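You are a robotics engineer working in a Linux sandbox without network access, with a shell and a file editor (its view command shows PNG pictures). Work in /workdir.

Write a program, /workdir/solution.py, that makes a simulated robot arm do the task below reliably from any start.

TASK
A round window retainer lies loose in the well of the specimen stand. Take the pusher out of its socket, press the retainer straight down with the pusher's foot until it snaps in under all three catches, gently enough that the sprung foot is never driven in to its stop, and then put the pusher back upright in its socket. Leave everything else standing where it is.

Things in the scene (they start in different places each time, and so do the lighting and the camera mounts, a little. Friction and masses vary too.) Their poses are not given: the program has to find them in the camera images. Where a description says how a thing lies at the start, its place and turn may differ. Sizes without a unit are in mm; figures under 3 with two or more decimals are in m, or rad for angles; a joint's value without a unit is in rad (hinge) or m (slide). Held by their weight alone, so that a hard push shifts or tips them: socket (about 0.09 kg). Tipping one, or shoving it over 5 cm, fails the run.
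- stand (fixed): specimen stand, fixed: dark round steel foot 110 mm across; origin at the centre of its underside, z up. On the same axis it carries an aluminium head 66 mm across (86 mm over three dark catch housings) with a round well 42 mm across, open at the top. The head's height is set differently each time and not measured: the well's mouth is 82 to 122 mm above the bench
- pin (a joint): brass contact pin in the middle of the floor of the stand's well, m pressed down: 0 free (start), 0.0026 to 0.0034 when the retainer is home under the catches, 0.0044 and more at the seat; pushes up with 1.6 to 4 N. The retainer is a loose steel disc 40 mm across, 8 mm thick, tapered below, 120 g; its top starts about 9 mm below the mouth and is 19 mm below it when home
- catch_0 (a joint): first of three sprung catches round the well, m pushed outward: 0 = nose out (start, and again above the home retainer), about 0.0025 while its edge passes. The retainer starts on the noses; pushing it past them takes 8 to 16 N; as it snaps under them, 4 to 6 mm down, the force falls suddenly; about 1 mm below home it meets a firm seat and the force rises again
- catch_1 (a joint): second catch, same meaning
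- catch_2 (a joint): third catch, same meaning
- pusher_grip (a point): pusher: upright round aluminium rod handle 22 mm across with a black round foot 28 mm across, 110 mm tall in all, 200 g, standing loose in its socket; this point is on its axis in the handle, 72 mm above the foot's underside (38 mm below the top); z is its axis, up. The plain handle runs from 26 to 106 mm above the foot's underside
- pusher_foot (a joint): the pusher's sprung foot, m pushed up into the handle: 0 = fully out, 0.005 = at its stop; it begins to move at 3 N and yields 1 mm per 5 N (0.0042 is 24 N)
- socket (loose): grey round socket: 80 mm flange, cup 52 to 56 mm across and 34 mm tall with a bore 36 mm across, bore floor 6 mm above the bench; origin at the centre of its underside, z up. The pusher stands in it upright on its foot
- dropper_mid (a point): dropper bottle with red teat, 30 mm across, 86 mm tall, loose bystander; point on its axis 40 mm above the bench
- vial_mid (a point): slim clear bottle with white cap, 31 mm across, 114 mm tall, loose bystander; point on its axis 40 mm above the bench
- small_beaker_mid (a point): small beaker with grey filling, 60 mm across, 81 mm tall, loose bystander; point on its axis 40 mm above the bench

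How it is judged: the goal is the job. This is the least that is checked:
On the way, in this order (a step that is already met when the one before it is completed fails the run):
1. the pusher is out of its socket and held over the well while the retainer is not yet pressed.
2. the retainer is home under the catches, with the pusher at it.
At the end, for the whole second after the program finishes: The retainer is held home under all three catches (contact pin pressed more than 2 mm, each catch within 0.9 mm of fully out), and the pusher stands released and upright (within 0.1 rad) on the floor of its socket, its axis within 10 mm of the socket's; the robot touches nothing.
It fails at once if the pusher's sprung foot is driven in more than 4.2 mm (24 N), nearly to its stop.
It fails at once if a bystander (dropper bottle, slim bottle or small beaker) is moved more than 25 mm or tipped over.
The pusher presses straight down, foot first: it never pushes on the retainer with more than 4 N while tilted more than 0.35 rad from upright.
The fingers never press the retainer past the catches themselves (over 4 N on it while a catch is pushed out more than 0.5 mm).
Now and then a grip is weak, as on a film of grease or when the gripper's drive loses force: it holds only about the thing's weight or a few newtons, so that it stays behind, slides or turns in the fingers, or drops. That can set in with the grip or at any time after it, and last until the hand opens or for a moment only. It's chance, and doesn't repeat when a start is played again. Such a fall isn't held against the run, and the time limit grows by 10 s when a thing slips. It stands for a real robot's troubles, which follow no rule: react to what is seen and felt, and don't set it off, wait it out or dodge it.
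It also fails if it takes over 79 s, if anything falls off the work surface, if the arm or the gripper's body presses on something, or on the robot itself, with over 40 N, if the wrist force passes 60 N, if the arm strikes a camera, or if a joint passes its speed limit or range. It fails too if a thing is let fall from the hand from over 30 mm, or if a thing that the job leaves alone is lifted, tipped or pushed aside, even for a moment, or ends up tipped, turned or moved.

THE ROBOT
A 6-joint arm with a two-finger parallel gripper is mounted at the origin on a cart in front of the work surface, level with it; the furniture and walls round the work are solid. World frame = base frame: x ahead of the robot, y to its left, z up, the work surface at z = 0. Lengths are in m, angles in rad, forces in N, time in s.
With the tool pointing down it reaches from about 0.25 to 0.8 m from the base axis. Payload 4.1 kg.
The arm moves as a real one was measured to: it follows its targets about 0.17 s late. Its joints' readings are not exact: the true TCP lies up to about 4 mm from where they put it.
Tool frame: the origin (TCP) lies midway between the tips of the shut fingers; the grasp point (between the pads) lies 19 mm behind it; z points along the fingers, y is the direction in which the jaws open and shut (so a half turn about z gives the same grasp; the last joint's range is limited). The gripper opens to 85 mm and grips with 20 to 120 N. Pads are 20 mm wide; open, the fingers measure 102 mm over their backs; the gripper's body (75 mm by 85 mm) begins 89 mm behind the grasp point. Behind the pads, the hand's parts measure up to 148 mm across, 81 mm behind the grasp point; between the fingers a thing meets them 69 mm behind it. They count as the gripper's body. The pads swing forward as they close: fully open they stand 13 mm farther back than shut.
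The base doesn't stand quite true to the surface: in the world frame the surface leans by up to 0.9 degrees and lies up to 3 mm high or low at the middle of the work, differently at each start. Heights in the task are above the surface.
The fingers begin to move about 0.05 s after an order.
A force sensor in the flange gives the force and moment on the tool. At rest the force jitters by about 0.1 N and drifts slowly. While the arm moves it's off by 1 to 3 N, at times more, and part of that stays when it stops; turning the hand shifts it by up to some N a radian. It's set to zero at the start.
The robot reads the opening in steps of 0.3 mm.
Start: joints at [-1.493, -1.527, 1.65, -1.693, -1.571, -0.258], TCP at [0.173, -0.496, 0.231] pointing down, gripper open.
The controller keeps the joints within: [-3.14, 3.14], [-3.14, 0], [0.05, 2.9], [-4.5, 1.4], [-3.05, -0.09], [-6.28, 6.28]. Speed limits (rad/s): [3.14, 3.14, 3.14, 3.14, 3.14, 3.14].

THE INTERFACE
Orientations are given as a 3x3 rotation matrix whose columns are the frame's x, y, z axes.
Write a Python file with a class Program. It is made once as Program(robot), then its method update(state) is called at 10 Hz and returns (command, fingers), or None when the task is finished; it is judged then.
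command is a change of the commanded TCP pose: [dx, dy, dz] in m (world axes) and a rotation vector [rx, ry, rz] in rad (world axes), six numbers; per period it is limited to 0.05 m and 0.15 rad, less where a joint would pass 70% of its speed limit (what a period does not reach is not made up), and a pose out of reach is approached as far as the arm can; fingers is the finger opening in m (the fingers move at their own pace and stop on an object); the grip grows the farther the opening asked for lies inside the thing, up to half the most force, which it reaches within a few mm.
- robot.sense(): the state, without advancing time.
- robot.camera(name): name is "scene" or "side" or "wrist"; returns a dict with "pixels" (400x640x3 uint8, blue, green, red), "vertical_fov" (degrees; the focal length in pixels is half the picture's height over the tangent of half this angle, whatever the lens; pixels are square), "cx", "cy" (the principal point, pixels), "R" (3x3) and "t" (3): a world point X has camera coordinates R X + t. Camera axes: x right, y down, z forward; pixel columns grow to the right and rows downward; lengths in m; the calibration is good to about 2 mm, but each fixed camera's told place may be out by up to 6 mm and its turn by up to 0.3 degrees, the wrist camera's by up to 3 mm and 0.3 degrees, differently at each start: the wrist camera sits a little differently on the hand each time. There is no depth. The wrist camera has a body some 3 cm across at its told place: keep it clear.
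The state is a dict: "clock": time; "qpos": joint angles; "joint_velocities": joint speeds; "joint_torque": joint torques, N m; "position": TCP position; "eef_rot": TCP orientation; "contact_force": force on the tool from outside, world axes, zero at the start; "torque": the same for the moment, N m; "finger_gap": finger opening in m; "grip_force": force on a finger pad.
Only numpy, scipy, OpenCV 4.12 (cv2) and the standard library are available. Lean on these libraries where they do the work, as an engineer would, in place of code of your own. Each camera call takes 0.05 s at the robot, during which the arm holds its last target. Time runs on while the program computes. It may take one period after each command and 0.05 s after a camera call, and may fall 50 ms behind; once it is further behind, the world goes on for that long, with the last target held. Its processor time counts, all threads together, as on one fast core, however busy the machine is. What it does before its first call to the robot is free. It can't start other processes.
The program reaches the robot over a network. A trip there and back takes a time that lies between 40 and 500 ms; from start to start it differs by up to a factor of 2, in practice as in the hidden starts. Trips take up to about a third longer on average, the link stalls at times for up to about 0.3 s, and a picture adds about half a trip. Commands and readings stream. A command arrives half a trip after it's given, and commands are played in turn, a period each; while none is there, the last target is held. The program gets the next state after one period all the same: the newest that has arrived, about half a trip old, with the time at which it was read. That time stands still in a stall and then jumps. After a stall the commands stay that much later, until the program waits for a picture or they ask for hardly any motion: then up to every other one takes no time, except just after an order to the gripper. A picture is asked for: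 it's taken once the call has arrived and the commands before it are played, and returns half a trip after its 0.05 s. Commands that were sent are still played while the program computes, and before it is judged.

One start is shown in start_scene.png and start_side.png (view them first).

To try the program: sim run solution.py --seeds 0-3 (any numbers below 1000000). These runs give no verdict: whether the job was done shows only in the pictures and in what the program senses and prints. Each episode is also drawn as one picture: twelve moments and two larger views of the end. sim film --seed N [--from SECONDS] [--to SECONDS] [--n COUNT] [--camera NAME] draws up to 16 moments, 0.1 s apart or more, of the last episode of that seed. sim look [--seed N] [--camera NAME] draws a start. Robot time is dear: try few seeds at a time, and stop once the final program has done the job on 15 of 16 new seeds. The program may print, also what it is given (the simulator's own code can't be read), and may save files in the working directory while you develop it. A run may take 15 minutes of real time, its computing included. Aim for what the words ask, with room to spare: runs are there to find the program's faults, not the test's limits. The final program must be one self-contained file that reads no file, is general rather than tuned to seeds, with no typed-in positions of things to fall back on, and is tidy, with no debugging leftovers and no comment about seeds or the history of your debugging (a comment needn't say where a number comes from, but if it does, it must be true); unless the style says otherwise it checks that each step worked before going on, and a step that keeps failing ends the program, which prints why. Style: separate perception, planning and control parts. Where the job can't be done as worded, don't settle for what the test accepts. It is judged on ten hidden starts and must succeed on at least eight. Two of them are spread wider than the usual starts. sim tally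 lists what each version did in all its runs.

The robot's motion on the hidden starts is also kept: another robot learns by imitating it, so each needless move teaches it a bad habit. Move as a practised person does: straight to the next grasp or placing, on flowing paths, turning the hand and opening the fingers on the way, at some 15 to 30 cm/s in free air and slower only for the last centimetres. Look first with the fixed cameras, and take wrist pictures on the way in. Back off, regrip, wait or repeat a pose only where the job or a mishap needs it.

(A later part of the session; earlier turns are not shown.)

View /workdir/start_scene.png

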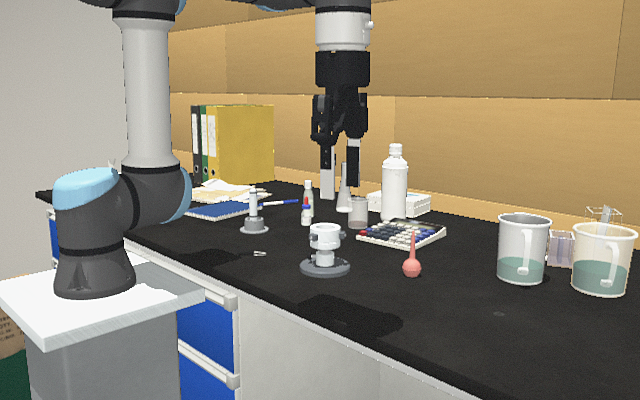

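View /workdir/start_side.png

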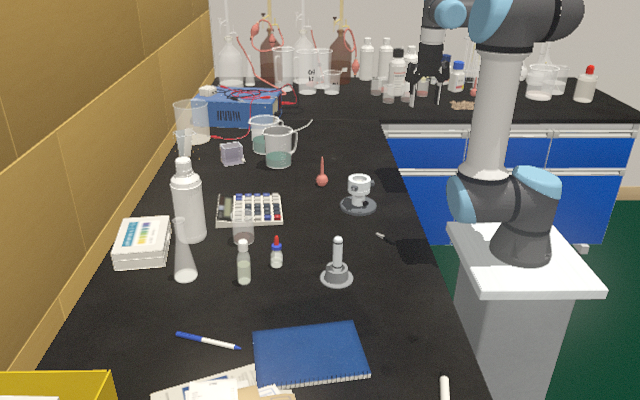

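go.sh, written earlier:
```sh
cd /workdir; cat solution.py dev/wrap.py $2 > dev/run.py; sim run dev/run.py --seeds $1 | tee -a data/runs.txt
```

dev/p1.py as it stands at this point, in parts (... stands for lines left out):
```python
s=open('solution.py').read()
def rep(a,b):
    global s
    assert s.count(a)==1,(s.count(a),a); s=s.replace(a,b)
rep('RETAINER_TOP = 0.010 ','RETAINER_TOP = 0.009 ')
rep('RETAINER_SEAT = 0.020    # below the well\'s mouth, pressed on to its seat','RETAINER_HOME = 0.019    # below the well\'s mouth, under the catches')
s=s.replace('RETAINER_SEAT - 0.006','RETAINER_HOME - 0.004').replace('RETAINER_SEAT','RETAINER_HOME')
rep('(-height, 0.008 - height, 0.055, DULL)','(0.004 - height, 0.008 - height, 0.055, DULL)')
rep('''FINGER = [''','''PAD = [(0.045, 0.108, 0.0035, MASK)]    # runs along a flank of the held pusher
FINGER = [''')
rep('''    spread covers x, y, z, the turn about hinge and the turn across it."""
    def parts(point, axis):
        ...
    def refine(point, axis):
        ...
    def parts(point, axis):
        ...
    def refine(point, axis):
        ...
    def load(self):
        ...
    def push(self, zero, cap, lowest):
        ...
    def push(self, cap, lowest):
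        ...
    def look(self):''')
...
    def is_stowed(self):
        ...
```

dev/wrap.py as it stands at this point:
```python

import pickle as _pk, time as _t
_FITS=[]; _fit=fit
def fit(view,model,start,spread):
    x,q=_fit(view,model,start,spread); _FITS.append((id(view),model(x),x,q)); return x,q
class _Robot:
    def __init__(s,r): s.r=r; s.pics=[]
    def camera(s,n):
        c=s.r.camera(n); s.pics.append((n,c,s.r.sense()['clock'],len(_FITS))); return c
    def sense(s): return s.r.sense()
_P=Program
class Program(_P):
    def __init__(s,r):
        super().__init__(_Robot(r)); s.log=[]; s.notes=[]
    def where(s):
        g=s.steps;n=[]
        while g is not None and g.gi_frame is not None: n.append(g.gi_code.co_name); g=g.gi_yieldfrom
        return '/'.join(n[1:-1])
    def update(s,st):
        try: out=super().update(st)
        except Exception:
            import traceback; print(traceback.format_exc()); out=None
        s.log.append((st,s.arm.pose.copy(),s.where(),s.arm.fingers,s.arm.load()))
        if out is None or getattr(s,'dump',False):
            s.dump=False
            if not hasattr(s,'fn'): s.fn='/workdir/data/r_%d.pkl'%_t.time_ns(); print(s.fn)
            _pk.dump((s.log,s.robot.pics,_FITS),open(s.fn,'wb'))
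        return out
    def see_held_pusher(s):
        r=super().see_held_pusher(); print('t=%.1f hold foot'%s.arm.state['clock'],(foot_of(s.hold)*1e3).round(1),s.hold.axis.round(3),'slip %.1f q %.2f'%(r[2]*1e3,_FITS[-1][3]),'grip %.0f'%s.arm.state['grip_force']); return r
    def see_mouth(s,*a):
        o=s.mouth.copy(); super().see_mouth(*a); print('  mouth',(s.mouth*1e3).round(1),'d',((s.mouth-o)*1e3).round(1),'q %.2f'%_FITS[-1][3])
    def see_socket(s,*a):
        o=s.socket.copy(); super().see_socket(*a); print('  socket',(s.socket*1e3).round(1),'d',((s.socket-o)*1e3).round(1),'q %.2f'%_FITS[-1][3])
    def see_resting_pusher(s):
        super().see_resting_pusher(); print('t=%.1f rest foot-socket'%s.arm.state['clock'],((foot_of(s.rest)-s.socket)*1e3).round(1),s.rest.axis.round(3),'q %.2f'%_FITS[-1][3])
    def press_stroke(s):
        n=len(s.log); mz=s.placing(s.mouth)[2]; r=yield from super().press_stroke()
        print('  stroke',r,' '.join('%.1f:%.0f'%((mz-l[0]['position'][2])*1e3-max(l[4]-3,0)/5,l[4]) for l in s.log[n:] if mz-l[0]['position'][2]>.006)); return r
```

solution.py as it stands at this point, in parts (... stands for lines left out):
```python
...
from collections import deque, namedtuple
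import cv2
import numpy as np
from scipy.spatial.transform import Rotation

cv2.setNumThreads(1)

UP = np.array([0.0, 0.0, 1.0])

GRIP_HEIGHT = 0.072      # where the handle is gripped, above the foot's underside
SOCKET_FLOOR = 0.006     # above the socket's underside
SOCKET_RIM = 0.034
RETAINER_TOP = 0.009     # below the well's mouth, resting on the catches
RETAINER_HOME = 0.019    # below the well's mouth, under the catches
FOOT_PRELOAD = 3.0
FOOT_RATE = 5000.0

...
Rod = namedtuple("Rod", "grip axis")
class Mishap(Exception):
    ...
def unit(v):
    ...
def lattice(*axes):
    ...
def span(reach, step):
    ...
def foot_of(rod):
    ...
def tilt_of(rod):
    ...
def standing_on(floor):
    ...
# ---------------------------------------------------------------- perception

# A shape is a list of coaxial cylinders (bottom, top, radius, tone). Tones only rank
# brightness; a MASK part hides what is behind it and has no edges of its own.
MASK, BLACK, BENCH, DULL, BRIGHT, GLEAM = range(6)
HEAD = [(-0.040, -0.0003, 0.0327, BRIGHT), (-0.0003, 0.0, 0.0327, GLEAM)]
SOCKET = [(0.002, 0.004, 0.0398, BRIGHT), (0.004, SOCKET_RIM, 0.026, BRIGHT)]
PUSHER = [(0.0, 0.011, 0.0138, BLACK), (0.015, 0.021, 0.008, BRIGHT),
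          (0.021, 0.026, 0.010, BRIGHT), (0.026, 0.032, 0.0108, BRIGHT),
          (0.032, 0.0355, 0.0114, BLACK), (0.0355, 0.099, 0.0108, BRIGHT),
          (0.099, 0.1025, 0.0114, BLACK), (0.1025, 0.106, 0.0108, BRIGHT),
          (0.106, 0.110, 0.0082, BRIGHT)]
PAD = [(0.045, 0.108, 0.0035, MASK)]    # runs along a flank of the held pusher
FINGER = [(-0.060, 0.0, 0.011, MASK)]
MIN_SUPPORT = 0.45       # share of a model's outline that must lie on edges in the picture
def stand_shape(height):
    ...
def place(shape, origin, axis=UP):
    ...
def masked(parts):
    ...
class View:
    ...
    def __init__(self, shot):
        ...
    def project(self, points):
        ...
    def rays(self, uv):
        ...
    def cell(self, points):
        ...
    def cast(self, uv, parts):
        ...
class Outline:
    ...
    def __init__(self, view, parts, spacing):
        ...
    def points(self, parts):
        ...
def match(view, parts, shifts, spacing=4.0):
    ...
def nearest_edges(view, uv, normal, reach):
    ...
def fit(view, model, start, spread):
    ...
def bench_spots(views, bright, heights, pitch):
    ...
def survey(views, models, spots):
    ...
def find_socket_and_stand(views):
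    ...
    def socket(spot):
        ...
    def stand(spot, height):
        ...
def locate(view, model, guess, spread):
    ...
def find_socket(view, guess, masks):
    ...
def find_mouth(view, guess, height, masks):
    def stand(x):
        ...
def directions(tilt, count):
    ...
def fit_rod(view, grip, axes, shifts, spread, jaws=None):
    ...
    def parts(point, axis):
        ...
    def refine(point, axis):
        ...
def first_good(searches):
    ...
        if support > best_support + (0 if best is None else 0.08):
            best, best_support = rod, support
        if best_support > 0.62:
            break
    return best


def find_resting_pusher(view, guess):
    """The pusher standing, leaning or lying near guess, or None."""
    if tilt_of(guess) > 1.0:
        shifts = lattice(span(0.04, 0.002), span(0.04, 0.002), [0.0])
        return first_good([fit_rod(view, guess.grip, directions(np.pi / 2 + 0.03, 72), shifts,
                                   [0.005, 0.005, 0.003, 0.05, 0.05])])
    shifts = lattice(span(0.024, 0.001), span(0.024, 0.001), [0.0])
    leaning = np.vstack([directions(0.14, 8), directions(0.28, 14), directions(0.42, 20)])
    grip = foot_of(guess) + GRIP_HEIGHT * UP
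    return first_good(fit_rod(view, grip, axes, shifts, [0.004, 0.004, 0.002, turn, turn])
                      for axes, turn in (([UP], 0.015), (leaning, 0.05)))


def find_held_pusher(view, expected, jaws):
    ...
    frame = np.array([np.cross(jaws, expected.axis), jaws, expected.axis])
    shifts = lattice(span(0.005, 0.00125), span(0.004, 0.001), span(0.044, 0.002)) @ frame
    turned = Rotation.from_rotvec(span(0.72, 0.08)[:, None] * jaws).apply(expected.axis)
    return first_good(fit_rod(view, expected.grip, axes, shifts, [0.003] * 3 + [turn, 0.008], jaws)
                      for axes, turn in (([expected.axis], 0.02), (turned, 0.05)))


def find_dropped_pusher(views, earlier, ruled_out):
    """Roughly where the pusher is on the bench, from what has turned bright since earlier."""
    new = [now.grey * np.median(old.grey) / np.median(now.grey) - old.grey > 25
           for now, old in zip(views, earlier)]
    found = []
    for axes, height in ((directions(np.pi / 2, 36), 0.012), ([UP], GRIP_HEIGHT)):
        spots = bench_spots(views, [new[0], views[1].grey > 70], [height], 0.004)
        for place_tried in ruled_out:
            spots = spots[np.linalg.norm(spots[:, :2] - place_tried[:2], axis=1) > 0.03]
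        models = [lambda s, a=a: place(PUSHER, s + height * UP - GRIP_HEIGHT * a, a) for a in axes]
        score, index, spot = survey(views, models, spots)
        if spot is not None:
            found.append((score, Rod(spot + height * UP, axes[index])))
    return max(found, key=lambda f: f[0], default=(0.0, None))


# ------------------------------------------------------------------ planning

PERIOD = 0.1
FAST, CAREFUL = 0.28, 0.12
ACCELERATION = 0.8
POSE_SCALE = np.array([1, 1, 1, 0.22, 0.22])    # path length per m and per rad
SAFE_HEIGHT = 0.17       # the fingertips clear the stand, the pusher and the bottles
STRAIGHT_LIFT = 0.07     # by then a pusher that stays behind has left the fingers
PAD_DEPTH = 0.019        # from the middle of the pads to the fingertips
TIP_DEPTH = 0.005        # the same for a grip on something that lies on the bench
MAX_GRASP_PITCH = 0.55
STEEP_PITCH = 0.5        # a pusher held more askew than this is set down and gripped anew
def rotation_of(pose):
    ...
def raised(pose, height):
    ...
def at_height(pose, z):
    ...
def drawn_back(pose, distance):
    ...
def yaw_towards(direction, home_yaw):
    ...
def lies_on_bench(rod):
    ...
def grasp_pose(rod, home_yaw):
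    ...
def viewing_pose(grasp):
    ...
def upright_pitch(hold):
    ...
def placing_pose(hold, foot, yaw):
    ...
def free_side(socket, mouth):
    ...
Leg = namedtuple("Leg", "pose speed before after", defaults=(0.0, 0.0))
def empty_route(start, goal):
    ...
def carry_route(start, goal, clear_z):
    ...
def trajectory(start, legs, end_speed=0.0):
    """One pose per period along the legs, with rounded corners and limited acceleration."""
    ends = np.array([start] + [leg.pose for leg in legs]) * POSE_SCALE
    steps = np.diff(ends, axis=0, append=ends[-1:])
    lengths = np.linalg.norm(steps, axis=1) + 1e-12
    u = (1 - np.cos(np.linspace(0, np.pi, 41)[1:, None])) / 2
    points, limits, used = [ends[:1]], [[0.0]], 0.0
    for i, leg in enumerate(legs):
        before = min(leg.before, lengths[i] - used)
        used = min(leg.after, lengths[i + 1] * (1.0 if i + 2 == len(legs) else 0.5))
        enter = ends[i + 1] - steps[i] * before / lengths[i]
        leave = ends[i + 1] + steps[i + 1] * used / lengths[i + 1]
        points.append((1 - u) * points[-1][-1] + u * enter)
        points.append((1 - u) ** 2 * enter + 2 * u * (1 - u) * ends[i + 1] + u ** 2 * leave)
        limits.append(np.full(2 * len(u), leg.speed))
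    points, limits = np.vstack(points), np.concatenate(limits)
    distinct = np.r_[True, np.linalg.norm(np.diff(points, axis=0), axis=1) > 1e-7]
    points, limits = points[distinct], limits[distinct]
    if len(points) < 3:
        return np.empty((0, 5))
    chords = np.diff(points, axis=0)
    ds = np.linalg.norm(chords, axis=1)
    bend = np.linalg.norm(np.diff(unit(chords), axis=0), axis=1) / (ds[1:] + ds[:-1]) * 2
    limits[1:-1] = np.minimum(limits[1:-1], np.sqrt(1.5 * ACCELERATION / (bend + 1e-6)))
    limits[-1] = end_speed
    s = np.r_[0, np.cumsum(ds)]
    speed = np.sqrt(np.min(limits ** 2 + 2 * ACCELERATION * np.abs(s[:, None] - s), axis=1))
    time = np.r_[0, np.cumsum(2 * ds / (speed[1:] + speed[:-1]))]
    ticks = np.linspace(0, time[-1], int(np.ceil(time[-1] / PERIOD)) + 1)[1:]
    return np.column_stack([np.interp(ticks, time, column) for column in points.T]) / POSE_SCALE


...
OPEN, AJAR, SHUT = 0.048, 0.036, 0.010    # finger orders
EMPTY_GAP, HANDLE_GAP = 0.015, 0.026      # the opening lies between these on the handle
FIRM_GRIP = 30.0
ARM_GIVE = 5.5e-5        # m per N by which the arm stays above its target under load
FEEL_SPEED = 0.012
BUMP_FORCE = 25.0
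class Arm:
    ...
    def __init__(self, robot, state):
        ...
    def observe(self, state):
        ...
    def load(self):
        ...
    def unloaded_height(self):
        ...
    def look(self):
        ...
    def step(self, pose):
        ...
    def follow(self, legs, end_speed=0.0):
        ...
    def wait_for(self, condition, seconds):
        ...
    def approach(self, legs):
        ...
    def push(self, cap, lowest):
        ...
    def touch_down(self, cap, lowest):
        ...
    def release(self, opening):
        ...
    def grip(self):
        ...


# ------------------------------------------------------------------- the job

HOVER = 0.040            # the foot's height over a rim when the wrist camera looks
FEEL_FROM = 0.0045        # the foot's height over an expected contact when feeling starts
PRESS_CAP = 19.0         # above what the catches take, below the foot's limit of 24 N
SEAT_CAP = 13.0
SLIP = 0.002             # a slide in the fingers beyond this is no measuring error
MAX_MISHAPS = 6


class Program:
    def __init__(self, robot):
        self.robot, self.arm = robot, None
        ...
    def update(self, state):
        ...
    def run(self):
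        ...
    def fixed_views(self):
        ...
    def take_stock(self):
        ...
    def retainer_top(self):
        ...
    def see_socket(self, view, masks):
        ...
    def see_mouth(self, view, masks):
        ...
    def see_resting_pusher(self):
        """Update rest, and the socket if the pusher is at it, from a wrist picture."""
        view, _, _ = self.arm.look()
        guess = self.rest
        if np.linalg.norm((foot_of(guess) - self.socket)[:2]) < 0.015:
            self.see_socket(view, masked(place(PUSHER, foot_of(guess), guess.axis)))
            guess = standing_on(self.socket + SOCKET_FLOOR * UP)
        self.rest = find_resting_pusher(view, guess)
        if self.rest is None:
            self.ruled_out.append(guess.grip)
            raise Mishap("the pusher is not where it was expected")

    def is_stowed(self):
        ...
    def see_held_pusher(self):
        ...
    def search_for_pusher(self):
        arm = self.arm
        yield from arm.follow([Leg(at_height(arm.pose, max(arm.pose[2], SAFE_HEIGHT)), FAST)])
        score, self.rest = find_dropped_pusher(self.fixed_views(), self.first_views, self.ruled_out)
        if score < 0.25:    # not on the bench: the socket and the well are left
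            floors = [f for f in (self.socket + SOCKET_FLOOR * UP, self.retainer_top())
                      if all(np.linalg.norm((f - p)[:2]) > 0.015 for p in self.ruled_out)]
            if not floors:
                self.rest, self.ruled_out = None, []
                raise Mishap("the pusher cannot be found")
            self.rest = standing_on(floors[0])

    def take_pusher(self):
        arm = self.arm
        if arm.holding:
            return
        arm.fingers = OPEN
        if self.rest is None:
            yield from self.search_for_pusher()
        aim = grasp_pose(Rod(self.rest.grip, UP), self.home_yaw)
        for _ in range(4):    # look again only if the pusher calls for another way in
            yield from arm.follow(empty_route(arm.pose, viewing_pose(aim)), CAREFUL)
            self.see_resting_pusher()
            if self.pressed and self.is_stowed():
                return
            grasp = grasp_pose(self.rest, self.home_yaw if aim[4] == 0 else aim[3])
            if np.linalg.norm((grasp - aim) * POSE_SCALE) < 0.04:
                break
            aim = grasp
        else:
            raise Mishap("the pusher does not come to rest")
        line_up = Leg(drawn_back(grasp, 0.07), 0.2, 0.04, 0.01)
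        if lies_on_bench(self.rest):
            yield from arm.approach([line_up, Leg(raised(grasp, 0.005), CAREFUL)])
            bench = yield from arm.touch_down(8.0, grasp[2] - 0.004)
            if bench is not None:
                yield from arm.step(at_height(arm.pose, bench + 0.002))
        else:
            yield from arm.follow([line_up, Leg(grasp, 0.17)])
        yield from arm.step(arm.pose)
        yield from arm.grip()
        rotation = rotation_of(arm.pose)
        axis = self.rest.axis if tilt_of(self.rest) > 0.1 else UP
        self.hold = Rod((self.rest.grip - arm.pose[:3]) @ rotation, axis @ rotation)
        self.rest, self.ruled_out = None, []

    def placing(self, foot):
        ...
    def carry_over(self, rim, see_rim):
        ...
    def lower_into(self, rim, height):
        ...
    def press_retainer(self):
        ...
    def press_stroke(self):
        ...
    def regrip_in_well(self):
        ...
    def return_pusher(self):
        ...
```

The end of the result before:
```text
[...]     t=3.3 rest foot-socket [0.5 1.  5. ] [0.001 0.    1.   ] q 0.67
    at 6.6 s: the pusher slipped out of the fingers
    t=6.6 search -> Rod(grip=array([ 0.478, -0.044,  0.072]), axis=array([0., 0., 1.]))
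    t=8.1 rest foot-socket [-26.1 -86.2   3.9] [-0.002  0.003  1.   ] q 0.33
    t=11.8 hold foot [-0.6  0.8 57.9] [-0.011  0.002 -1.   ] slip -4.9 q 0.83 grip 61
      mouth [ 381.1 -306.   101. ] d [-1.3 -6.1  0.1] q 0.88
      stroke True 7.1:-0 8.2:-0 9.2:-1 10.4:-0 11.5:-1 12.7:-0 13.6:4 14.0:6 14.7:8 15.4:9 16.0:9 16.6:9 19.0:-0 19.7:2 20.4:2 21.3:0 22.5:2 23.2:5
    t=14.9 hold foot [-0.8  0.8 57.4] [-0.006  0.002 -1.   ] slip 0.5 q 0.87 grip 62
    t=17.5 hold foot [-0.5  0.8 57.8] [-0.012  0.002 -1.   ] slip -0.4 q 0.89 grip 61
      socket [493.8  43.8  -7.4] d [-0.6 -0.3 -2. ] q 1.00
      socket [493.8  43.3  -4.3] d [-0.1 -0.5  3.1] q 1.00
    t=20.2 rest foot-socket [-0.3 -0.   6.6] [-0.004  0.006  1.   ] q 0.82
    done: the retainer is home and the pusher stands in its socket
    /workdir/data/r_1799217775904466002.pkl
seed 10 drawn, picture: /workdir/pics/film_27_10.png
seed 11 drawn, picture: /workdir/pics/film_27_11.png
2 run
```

```bash
cd /workdir; sim film --seed 10 --from 6.3 --to 13.08 --n 12 --camera side
```

View /workdir/pics/film_27_10.png

```text
picture: /workdir/pics/part_0_10.png
```

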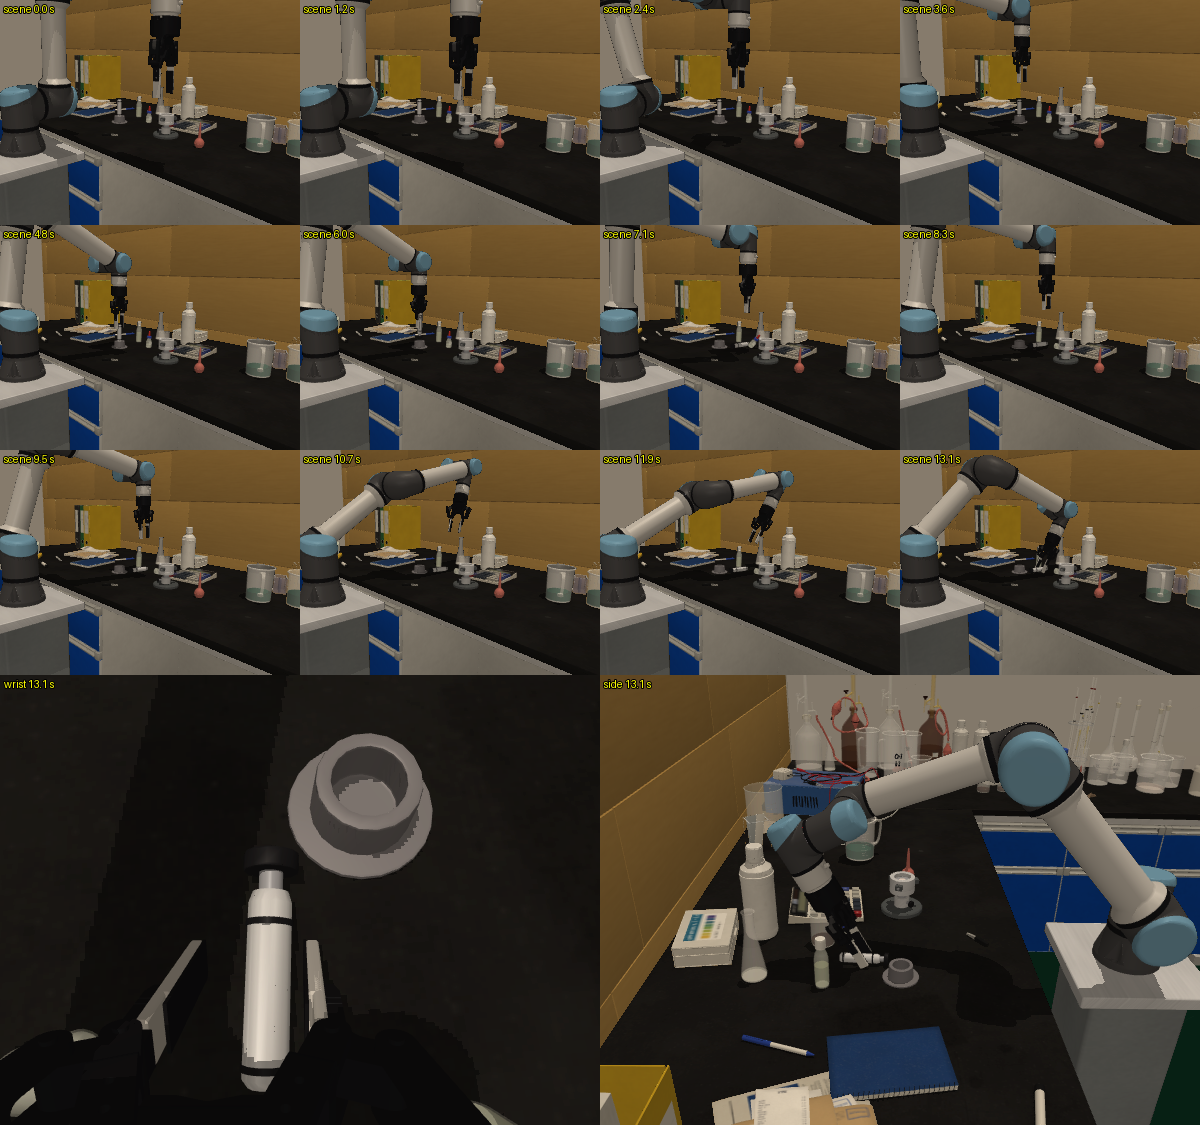

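```bash
cd /workdir; sim film --seed 10 --from 12.2 --to 13.08 --n 8 --camera wrist
```

View /workdir/pics/part_0_10.png

```text
picture: /workdir/pics/part_1_10.png
```

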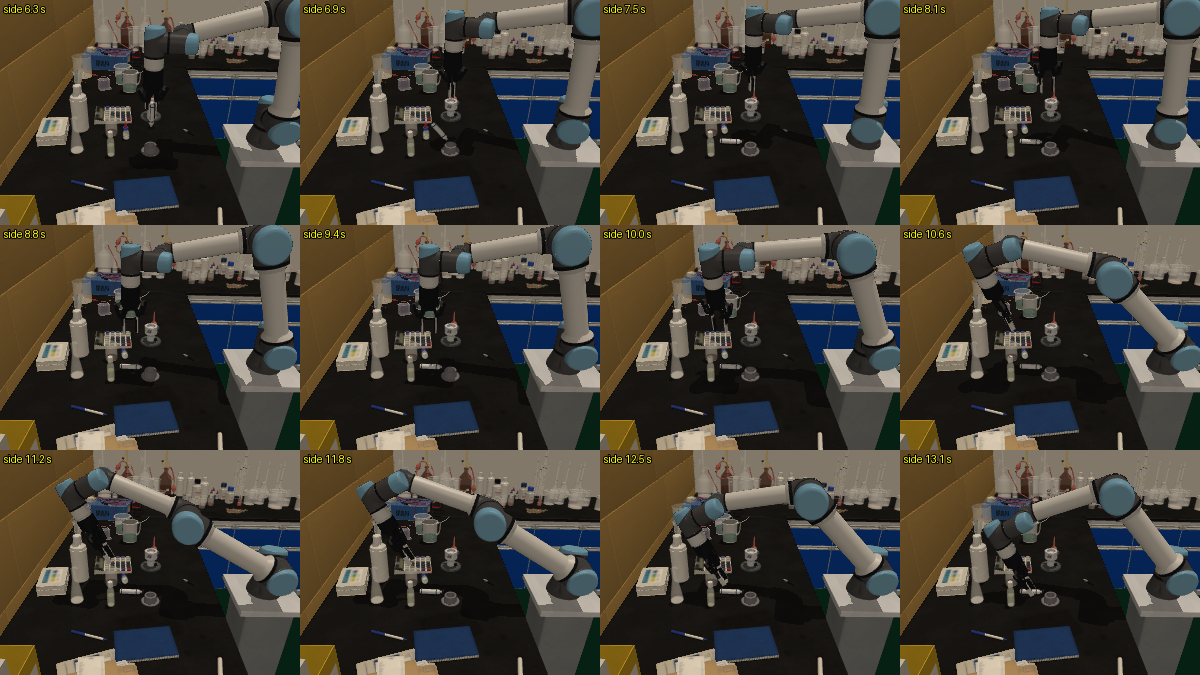

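View /workdir/pics/part_1_10.png

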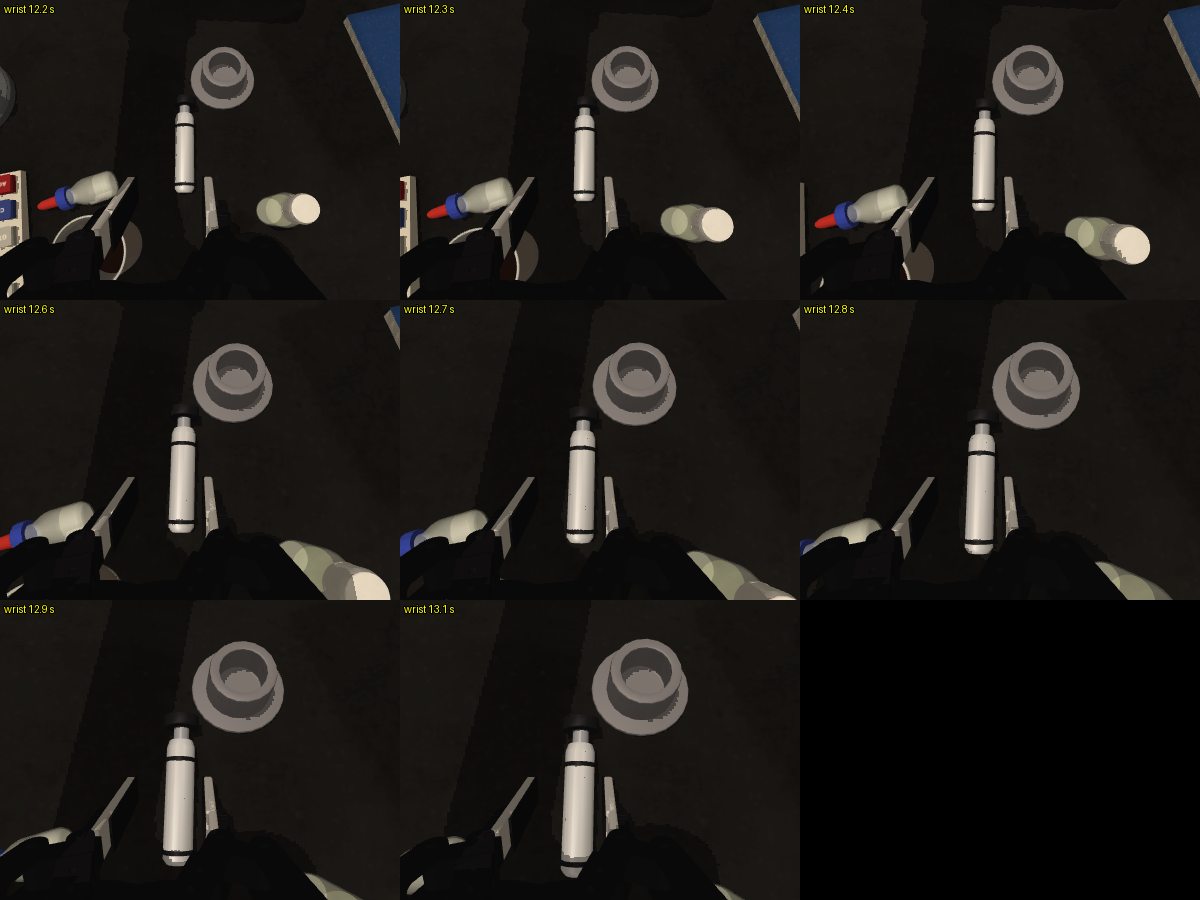

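```bash
cd /workdir; cat > dev/p5.py <<'E'
exec(open('dev/p1.py').read().split("rep('RETAINER_TOP")[0])
rep('''(0.0, 0.011, 0.0138, BLACK), (0.015, 0.021, 0.008, BRIGHT),
          (0.021, 0.026, 0.010, BRIGHT),''','''(0.0, 0.010, 0.0138, BLACK), (0.010, 0.020, 0.006, BRIGHT),
          (0.020, 0.026, 0.0095, BRIGHT),''')
rep('[1, 1, 1, 0.22, 0.22]','[1, 1, 1, 0.22, 0.4]')
rep('''def find_resting_pusher(view, guess):
    """The pusher standing, leaning or lying near guess, or None."""''','''def find_resting_pusher(view, guess, bench_z):
    """The pusher standing, leaning or lying near guess, or None."""''')
rep('''        return first_good([fit_rod(view, guess.grip, directions(np.pi / 2 + 0.03, 72), shifts,
                                   [0.005, 0.005, 0.003, 0.05, 0.05])])''','''        grip = np.r_[guess.grip[:2], bench_z + LYING_HEIGHT]
        return first_good([fit_rod(view, grip, directions(np.pi / 2 + 0.03, 72), shifts,
                                   [0.005, 0.005, 0.0005, 0.01, 0.05])])''')
rep('SOCKET_FLOOR = 0.006 ','LYING_HEIGHT = 0.012     # of the handle\'s axis when the pusher lies on the bench\nSOCKET_FLOOR = 0.006 ')
rep('(directions(np.pi / 2, 36), 0.012)','(directions(np.pi / 2, 36), LYING_HEIGHT)')
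rep('find_resting_pusher(view, guess)\n','find_resting_pusher(view, guess, self.socket[2])\n')
rep('def find_dropped_pusher(views, earlier, ruled_out):','def find_dropped_pusher(views, earlier, bench_z, ruled_out):')
rep('Rod(spot + height * UP, axes[index])','Rod(spot + (bench_z + height) * UP, axes[index])')
rep('''find_dropped_pusher(self.fixed_views(), self.first_views, self.ruled_out)''','''find_dropped_pusher(self.fixed_views(), self.first_views,
                                               self.socket[2], self.ruled_out)''')
rep('''            yield from arm.approach([line_up, Leg(raised(grasp, 0.005), CAREFUL)])
            bench = yield from arm.touch_down(8.0, grasp[2] - 0.004)''','''            yield from arm.approach([line_up, Leg(raised(grasp, 0.007), CAREFUL)])
            bench = yield from arm.touch_down(BENCH_CAP, grasp[2] - 0.008)''')
rep('SEAT_CAP = 13.0','SEAT_CAP = 13.0\nBENCH_CAP = 7.0          # low, as no spring softens the fingertips\' touch')
rep('''    limits[-1] = end_speed''','''    limits[0], limits[-1] = START_SPEED, end_speed''')
rep('ACCELERATION = 0.8','START_SPEED = 0.05       # the arm\'s own lag rounds off a step this small\nACCELERATION = 0.8')
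open('solution.py','w').write(s)
s=open('dev/wrap.py').read()
s=s.replace("def see_resting_pusher(s):\n","def see_resting_pusher(s):\n        s.dump=True\n").replace("def see_held_pusher(s):\n","def see_held_pusher(s):\n        s.dump=True\n")
s=s.replace("if out is None or getattr(s,'dump',False):","if out is None or (getattr(s,'dump',False) and hasattr(s,'k')):")
open('dev/wrap.py','w').write(s)
E
python3 dev/p5.py; python3 dev/t6.py; (echo "WHEN=False;DIST=0.03"; cat dev/f_drop.py) > dev/f2.py;  bash dev/go.sh 10 dev/f1.py;  bash dev/go.sh 12-13 dev/f2.py
```

```text
depth 11.2 hover-seat [ 0.1 -0.3  0.5] foot-mouth at seat [ -0.2   1.6 -22.6] q 0.96 0.84 axis [3.6 7.8] h 77 [ 3.7 -4.9 -3.1]
depth 11.0 hover-seat [ 0.1  0.3 -1.4] foot-mouth at seat [  1.5   2.6 -24.3] q 0.95 0.89 axis [-2.8 -3.8] h 102 [ 1.2  8.4 -0.5]
depth 10.4 hover-seat [-0.4 -0.5 -0.9] foot-mouth at seat [ -0.5  -0.7 -23.3] q 0.82 0.96 axis [ 3.3 -1.6] h 84 [ 3.4 -3.2 -2.3]
depth 12.2 hover-seat [ 0.3 -0.3  0.6] foot-mouth at seat [  0.6  -0.7 -22.2] q 0.94 0.74 axis [-6.5  6.2] h 97 [  4.7 -19.8  -4.5]
depth 8.7 hover-seat [ 0.2  0.6 -2.9] foot-mouth at seat [  0.5   1.6 -23.1] q 0.90 0.89 axis [3.1 2. ] h 87 [ 1.6 -1.5 -7.3]
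depth 10.6 hover-seat [ 0.  -0.2 -0.4] foot-mouth at seat [  0.    1.  -22.2] q 0.87 0.96 axis [-6.4 -1.3] h 96 [3.  7.  6.3]
depth 10.5 hover-seat [-0.  -0.3 -0.1] foot-mouth at seat [ -0.1   0.8 -22. ] q 0.82 0.93 axis [0.5 0.7] h 112 [ 3.3  7.3 -0. ]
10.644627506310364 0.9549422870168356
seed 10: stopped at 12.37 s: the force at the wrist passed 60 N (12.37 s, 0.67 s of it while the program computed)
  peaks (forces smoothed over 0.04 s; joint_speed as a share of its limit): {'wrist_N': 67.89, 'joint_speed': 0.66}
  printed:
      socket [528.8 101.1   0.9] d [-1.2 -2.9  0.9] q 1.00
    t=3.6 rest foot-socket [-1.7  0.8  6.4] [ 0.004 -0.01   1.   ] q 0.84
    /workdir/data/r_1799217876309566120.pkl
    at 6.8 s: the pusher slipped out of the fingers
    t=6.8 search -> Rod(grip=array([0.618     , 0.028     , 0.01289239]), axis=array([ 9.84807753e-01, -1.73648178e-01,  6.12323400e-17]))
    t=8.3 rest foot-socket [ 26.2 -65.7  14.6] [ 0.995 -0.094 -0.033] q 0.63
    t=10.9 rest foot-socket [ 27.7 -71.7  13.8] [ 0.995 -0.095 -0.027] q 0.72
seed 10 drawn, picture: /workdir/pics/film_28_10.png
1 run
seed 12: ran (41.43 s, 0.73 s of it while the program computed)
  peaks (forces smoothed over 0.04 s; joint_speed as a share of its limit): {'wrist_N': 10.13, 'joint_speed': 0.39}
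  printed:
      socket [ 4.234e+02 -2.149e+02 -2.000e-01] d [-2.6  1.1 -0.2] q 0.99
    t=2.4 rest foot-socket [1.1 1.7 5.6] [-0.011  0.011  1.   ] q 0.84
    /workdir/data/r_1799217917454332447.pkl
    at 5.4 s: the pusher slipped out of the fingers
    t=5.4 search -> Rod(grip=array([ 0.49      , -0.1       ,  0.01176093]), axis=array([5.00000000e-01, 8.66025404e-01, 6.12323400e-17]))
    t=6.4 rest foot-socket [32.4 52.3 14.3] [ 0.473  0.881 -0.033] q 0.71
    t=8.2 rest foot-socket [34.1 50.7 14.5] [ 0.471  0.881 -0.034] q 0.53
    t=17.4 hold foot [64.   0.7 28. ] [-0.89  -0.012 -0.456] slip -0.1 q 0.69 grip 61
      socket [ 426.3 -211.8   -2.8] d [ 2.9  3.1 -2.5] q 0.54
    at 18.6 s: the foot met the socket's rim
    t=19.0 hold foot [64.3  0.8 27.4] [-0.899 -0.018 -0.438] slip 0.0 q 0.71 grip 61
      socket [ 4.234e+02 -2.136e+02  4.000e-01] d [-2.8 -1.8  3.2] q 0.69
      socket [ 422.8 -213.8    0.6] d [-0.7 -0.2  0.2] q 0.63
    t=25.3 rest foot-socket [3.3 2.3 7.7] [-0.017 -0.004  1.   ] q 0.75
      socket [ 423.3 -215.     0. ] d [ 0.5 -1.2 -0.6] q 0.99
    t=27.8 rest foot-socket [2.1 2.  6. ] [-0.01   0.009  1.   ] q 0.84
    t=31.5 hold foot [ 0.9 -0.6 52. ] [-0.015  0.004 -1.   ] slip 1.0 q 0.94 grip 60
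      mouth [574.1  83.9 105.9] d [2.8 2.8 7.6] q 0.94
      stroke True 6.9:0 8.1:0 8.9:0 10.0:0 11.0:2 11.3:6 11.9:7 12.5:9 13.3:9 13.7:9 14.2:10 16.3:1 17.5:0 18.1:1 18.9:0 19.8:2 20.5:5
    t=34.6 hold foot [ 0.9 -0.5 51.7] [-0.013  0.003 -1.   ] slip 0.3 q 0.90 grip 61
    t=36.9 hold foot [ 1.  -0.5 52.4] [-0.018  0.003 -1.   ] slip -0.7 q 0.85 grip 60
      socket [ 4.233e+02 -2.150e+02  1.000e-01] d [ 0.  -0.   0.1] q 1.00
      socket [ 4.233e+02 -2.150e+02  4.000e-01] d [0.  0.  0.3] q 1.00
    t=39.8 rest foot-socket [0.  0.1 6.2] [-0.012  0.008  1.   ] q 0.83
    done: the retainer is home and the pusher stands in its socket
seed 13: ran (43.78 s, 1.0 s of it while the program computed)
  peaks (forces smoothed over 0.04 s; joint_speed as a share of its limit): {'wrist_N': 17.91, 'joint_speed': 0.3}
  printed:
      socket [ 481.4 -250.9   -1. ] d [-0.6 -2.9 -1. ] q 1.00
    t=2.7 rest foot-socket [-1.1 -0.3  6.3] [ 0.009 -0.     1.   ] q 0.80
    /workdir/data/r_1799217917464206229.pkl
    at 6.0 s: the pusher slipped out of the fingers
    t=6.0 search -> Rod(grip=array([ 0.426     , -0.14      ,  0.01096005]), axis=array([-5.00000000e-01,  8.66025404e-01,  6.12323400e-17]))
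    t=7.4 rest foot-socket [-17.2  52.   14.4] [-0.508  0.861 -0.032] q 0.69
    t=9.1 rest foot-socket [-15.8  50.1  14.2] [-0.508  0.861 -0.031] q 0.53
    t=19.3 hold foot [63.2  1.1 27.7] [-0.895  0.007 -0.445] slip 0.8 q 0.66 grip 61
      socket [ 482.4 -245.4   -1.1] d [ 1.   5.4 -0.1] q 0.60
      socket [ 4.815e+02 -2.468e+02  4.000e-01] d [-0.9 -1.4  1.5] q 0.59
    t=26.4 rest foot-socket [2.6 4.1 8.5] [0.007 0.012 1.   ] q 0.69
      socket [ 480.9 -250.2   -0.5] d [-0.6 -3.4 -0.9] q 0.99
    t=29.0 rest foot-socket [1.9 3.3 6.6] [0.009 0.004 1.   ] q 0.83
    t=32.9 hold foot [-0.6  1.4 53.4] [-0.003  0.001 -1.   ] slip -0.4 q 0.95 grip 60
      mouth [484.9 102.7 116.5] d [ 3.5 13.6  6.7] q 0.85
      stroke True 6.2:0 7.5:0 8.4:0 8.9:0 9.7:0 10.7:1 11.1:5 11.5:7 12.1:8 12.7:9 13.2:10 13.7:10 14.1:10 14.9:9 17.2:0 17.8:0 18.3:0 19.0:0 19.9:1 20.5:5
    t=36.4 hold foot [-0.7  1.6 52.9] [ 0.001  0.    -1.   ] slip 0.5 q 0.95 grip 61
    t=38.9 hold foot [-0.4  1.4 53.1] [-0.003  0.002 -1.   ] slip -0.2 q 0.87 grip 60
      socket [ 481.1 -250.3   -0.5] d [ 0.2 -0.1 -0. ] q 1.00
      socket [ 4.812e+02 -2.501e+02 -4.000e-01] d [0.  0.2 0.1] q 1.00
    t=42.0 rest foot-socket [-0.3 -0.7  6.9] [0.009 0.001 1.   ] q 0.81
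    done: the retainer is home and the pusher stands in its socket
seed 12 drawn, picture: /workdir/pics/film_30_12.png
seed 13 drawn, picture: /workdir/pics/film_30_13.png
2 run
```

```bash
cd /workdir; sim film --seed 10 --from 11.6 --to 12.37 --n 6 --camera wrist; sim film --seed 12 --from 8 --to 28 --n 16 --camera side
```

View /workdir/pics/film_28_10.png

View /workdir/pics/part_3_12.png

```text
picture: /workdir/pics/part_2_10.png
picture: /workdir/pics/part_3_12.png
```

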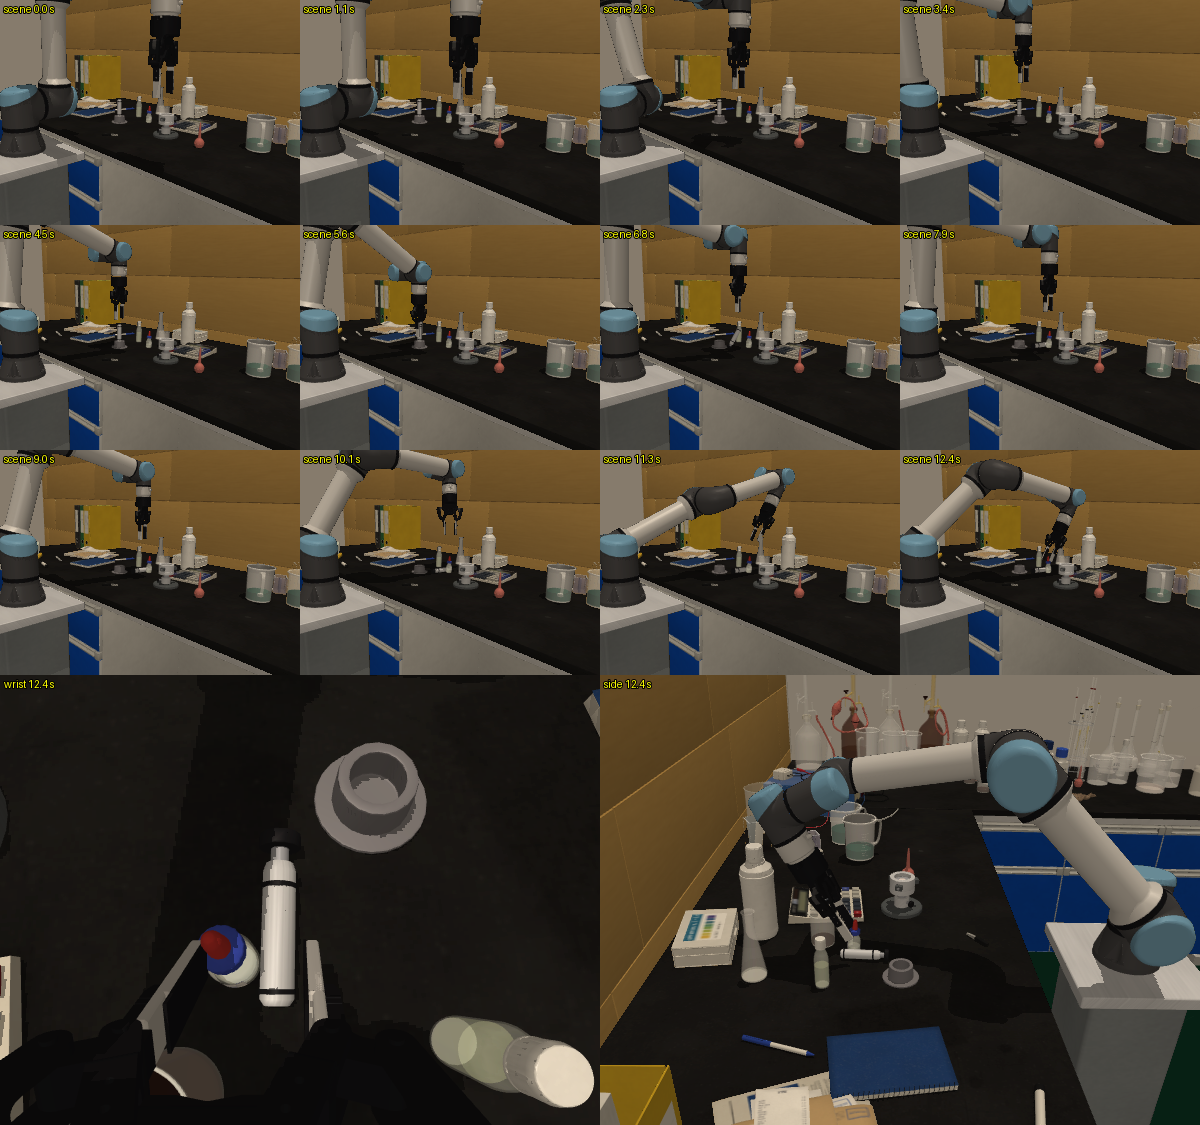

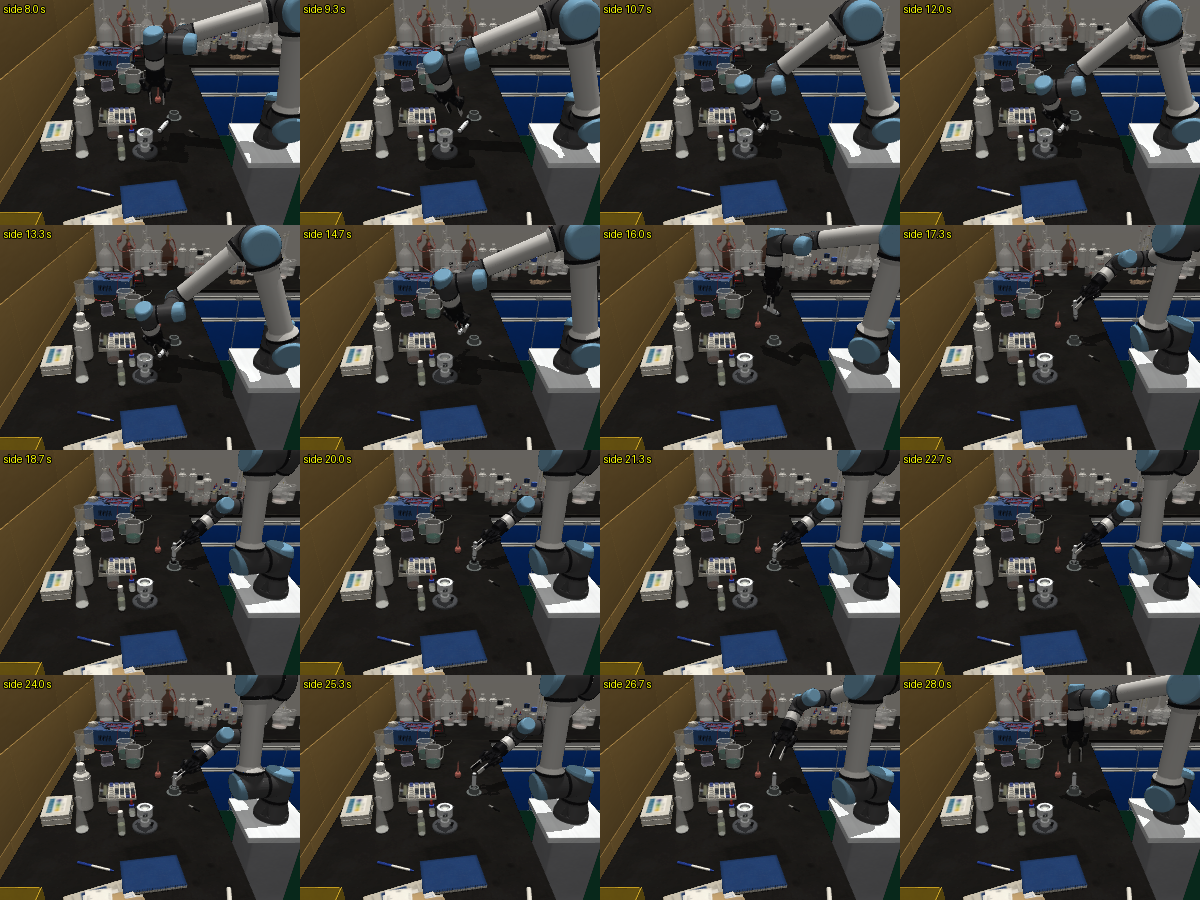

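```bash
cd /workdir; bash dev/go.sh 20-27 | grep -v -E "pkl|drawn|printed|  socket"
```

```text
seed 20: ran (17.19 s, 0.1 s of it while the program computed)
  peaks (forces smoothed over 0.04 s; joint_speed as a share of its limit): {'wrist_N': 9.79, 'joint_speed': 0.17}
    t=2.9 rest foot-socket [2.2 1.2 5. ] [-0.008  0.007  1.   ] q 0.78
    t=6.3 hold foot [ 1.3  0.  52.1] [-0.017  0.002 -1.   ] slip 0.9 q 0.95 grip 60
      mouth [554.5 -83.   95.3] d [0.9 0.8 2.7] q 0.89
      stroke True 7.2:0 8.2:0 8.7:0 9.4:1 10.5:1 11.6:2 11.7:5 12.1:7 12.6:8 13.2:9 13.8:9 14.0:10 14.4:10 14.8:11 15.5:10 17.9:0 18.5:1 18.9:1 19.5:1 20.3:2 21.3:2 21.3:7
    t=10.1 hold foot [ 1.   0.  52.3] [-0.014  0.002 -1.   ] slip -0.2 q 0.95 grip 61
    t=11.9 hold foot [ 1.3 -0.  52.5] [-0.018  0.002 -1.   ] slip -0.3 q 0.84 grip 60
    t=15.4 rest foot-socket [-0.2  0.1  5.5] [-0.009  0.007  1.   ] q 0.81
    done: the retainer is home and the pusher stands in its socket
seed 21: ran (17.87 s, 0.09 s of it while the program computed)
  peaks (forces smoothed over 0.04 s; joint_speed as a share of its limit): {'wrist_N': 9.25, 'joint_speed': 0.24}
    t=3.5 rest foot-socket [-1.5  1.   4.7] [0.012 0.005 1.   ] q 0.78
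    t=7.4 hold foot [ 0.3  0.4 50.7] [-0.009 -0.003 -1.   ] slip 2.3 q 0.79 grip 59
      mouth [ 465.2 -296.8  112.7] d [-5.8 -7.5  5.5] q 0.88
      stroke True 6.3:-0 7.6:0 8.4:0 8.9:0 9.8:0 10.3:5 10.7:7 11.3:8 11.8:9 12.4:9 12.8:10 13.5:9 15.8:2 16.4:1 17.0:1 17.7:1 18.7:1 19.7:3 19.9:6
    t=10.7 hold foot [-0.2  0.6 51. ] [-0.006 -0.005 -1.   ] slip -0.3 q 0.91 grip 60
    t=13.1 hold foot [ 0.3  0.6 50.7] [-0.009 -0.004 -1.   ] slip 0.2 q 0.86 grip 59
    t=16.1 rest foot-socket [-0.3  0.1  4.8] [0.014 0.008 1.   ] q 0.76
    done: the retainer is home and the pusher stands in its socket
seed 22: ran (17.56 s, 0.12 s of it while the program computed)
  peaks (forces smoothed over 0.04 s; joint_speed as a share of its limit): {'wrist_N': 9.32, 'joint_speed': 0.19}
    t=2.7 rest foot-socket [1.  0.2 5.2] [ 0.003 -0.     1.   ] q 0.73
    t=6.7 hold foot [ 0.2  0.5 51.3] [-0.011 -0.002 -1.   ] slip 1.7 q 0.94 grip 59
      mouth [591.5 171.8  83.1] d [-0.3 -6.3  4.2] q 0.95
      stroke True 6.7:1 7.9:-0 8.7:-0 9.5:1 10.4:0 11.6:-1 12.7:-0 13.7:-0 14.5:4 14.7:7 15.3:8 15.9:9 16.4:9 16.8:10 17.2:10 17.7:10 18.6:9 21.0:0 21.6:0 22.1:0 22.9:1 23.9:2 24.1:7
    t=10.4 hold foot [ 0.2  0.6 51.5] [-0.011 -0.002 -1.   ] slip -0.2 q 0.92 grip 60
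    t=12.9 hold foot [ 0.5  0.5 51.1] [-0.013 -0.001 -1.   ] slip 0.4 q 0.89 grip 59
    t=15.9 rest foot-socket [-0.2 -0.1  4.7] [0.005 0.009 1.   ] q 0.79
    done: the retainer is home and the pusher stands in its socket
seed 23: ran (17.99 s, 0.12 s of it while the program computed)
  peaks (forces smoothed over 0.04 s; joint_speed as a share of its limit): {'wrist_N': 10.39, 'joint_speed': 0.26}
    t=3.8 rest foot-socket [0.5 1.2 6.3] [-0.006  0.005  1.   ] q 0.83
    t=7.2 hold foot [ 0.6  0.4 53.1] [-0.01   0.001 -1.   ] slip -0.1 q 0.86 grip 61
      mouth [ 495.2 -130.3  101.4] d [-3.2 -2.5  6.7] q 0.92
      stroke True 7.1:0 8.1:0 8.7:0 9.3:0 10.3:1 10.7:6 11.1:7 11.5:8 12.1:9 12.6:10 13.0:10 13.5:10 15.5:1 16.5:1 17.0:1 17.5:1 18.3:1 19.3:2 20.3:3 20.2:7
    t=10.8 hold foot [ 0.1  0.4 53.2] [-0.007  0.    -1.   ] slip -0.2 q 0.95 grip 62
    t=12.9 hold foot [ 0.5  0.3 53.5] [-0.012  0.001 -1.   ] slip -0.2 q 0.91 grip 61
    t=16.2 rest foot-socket [-0.2 -0.1  6.7] [-0.006  0.006  1.   ] q 0.82
    done: the retainer is home and the pusher stands in its socket
seed 24: ran (15.57 s, 0.09 s of it while the program computed)
  peaks (forces smoothed over 0.04 s; joint_speed as a share of its limit): {'wrist_N': 9.24, 'joint_speed': 0.19}
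    t=2.1 rest foot-socket [-1.8  1.9  4.2] [-0.01  -0.012  1.   ] q 0.81
    t=5.7 hold foot [-1.4 -2.1 54.1] [-0.    -0.004 -1.   ] slip -1.1 q 0.87 grip 59
      mouth [575.8  -6.5  98.4] d [ 2.5 10.   4.8] q 0.93
      stroke True 7.1:-0 8.2:0 9.2:0 10.3:0 10.9:5 11.3:7 12.1:8 12.7:9 13.3:9 14.0:9 16.2:2 16.9:2 17.6:2 18.7:-0 19.7:2 20.3:5
    t=8.6 hold foot [-1.4 -1.9 53.3] [ 0.003 -0.004 -1.   ] slip 0.8 q 0.87 grip 60
    t=10.8 hold foot [-1.1 -2.1 53.9] [-0.002 -0.003 -1.   ] slip -0.6 q 0.84 grip 59
    t=14.0 rest foot-socket [ 0.1 -0.1  4.2] [-0.012 -0.011  1.   ] q 0.79
    done: the retainer is home and the pusher stands in its socket
seed 25: ran (17.68 s, 0.08 s of it while the program computed)
  peaks (forces smoothed over 0.04 s; joint_speed as a share of its limit): {'wrist_N': 9.57, 'joint_speed': 0.19}
    t=3.3 rest foot-socket [-0.3  2.   5.6] [0.006 0.005 1.   ] q 0.82
    t=6.6 hold foot [-0.7 -1.6 53.4] [-0.009 -0.002 -1.   ] slip -0.4 q 0.85 grip 60
      mouth [ 522.1 -236.2  121. ] d [-2.9 -1.5  6.5] q 0.96
      stroke True 7.1:0 8.2:1 8.7:1 9.4:1 10.4:0 11.5:0 11.9:5 12.1:6 12.5:8 13.1:9 13.7:10 14.0:10 14.3:10 14.7:11 15.3:10 15.8:10 18.2:0 18.8:0 19.3:0 19.8:1 20.6:2 21.5:3 21.5:7
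    t=10.5 hold foot [-1.  -1.5 53.9] [-0.009 -0.004 -1.   ] slip -0.5 q 0.92 grip 61
    t=12.4 hold foot [-0.6 -1.6 53.6] [-0.01  -0.003 -1.   ] slip 0.3 q 0.88 grip 60
    t=15.9 rest foot-socket [ 0.4 -0.4  6. ] [0.006 0.005 1.   ] q 0.79
    done: the retainer is home and the pusher stands in its socket
seed 26: ran (18.52 s, 0.11 s of it while the program computed)
  peaks (forces smoothed over 0.04 s; joint_speed as a share of its limit): {'wrist_N': 10.46, 'joint_speed': 0.2}
    t=3.7 rest foot-socket [1.3 2.4 4.5] [-0.002 -0.003  1.   ] q 0.67
    t=7.5 hold foot [ 0.3 -0.4 54.9] [-0.01  -0.002 -1.   ] slip -1.9 q 0.89 grip 61
      mouth [ 481.  -279.5   95. ] d [3.4 3.8 4.8] q 0.89
      stroke True 7.1:-0 8.2:0 8.7:0 9.4:0 10.4:0 11.1:4 11.4:6 11.8:7 12.3:8 12.9:9 13.5:9 13.9:9 14.4:9 16.5:2 17.2:3 17.7:3 18.2:2 19.1:1 20.1:2 20.8:4 20.9:7
    t=11.2 hold foot [-0.2 -0.3 54.9] [-0.006 -0.003 -1.   ] slip -0.1 q 0.91 grip 62
    t=13.5 hold foot [ 0.4 -0.3 54.3] [-0.009 -0.002 -1.   ] slip 0.6 q 0.94 grip 60
    t=16.7 rest foot-socket [0.6 0.5 6. ] [-0.002  0.002  1.   ] q 0.82
    done: the retainer is home and the pusher stands in its socket
seed 27: ran (15.86 s, 0.14 s of it while the program computed)
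  peaks (forces smoothed over 0.04 s; joint_speed as a share of its limit): {'wrist_N': 9.08, 'joint_speed': 0.17}
    t=2.5 rest foot-socket [0.2 0.2 4.8] [-0.006 -0.014  1.   ] q 0.81
    t=6.1 hold foot [-0.8  1.9 52.4] [-0.001 -0.001 -1.   ] slip 0.6 q 0.91 grip 59
      mouth [565.3  48.6  92.4] d [-1.5  1.5  8. ] q 0.94
      stroke True 7.1:0 8.2:0 9.2:1 10.2:1 11.4:1 11.8:5 12.3:8 13.2:8 13.9:9 14.6:8 16.7:0 17.7:1 18.3:2 19.3:0 20.4:1 21.2:4 21.3:7
    t=9.1 hold foot [-0.9  1.8 52.2] [ 0.     0.001 -1.   ] slip 0.2 q 0.91 grip 60
    t=11.3 hold foot [-0.6  1.9 52.5] [-0.004 -0.    -1.   ] slip -0.4 q 0.83 grip 59
    t=14.3 rest foot-socket [-0.4  0.2  3.7] [-0.007 -0.006  1.   ] q 0.77
    done: the retainer is home and the pusher stands in its socket
8 run
```

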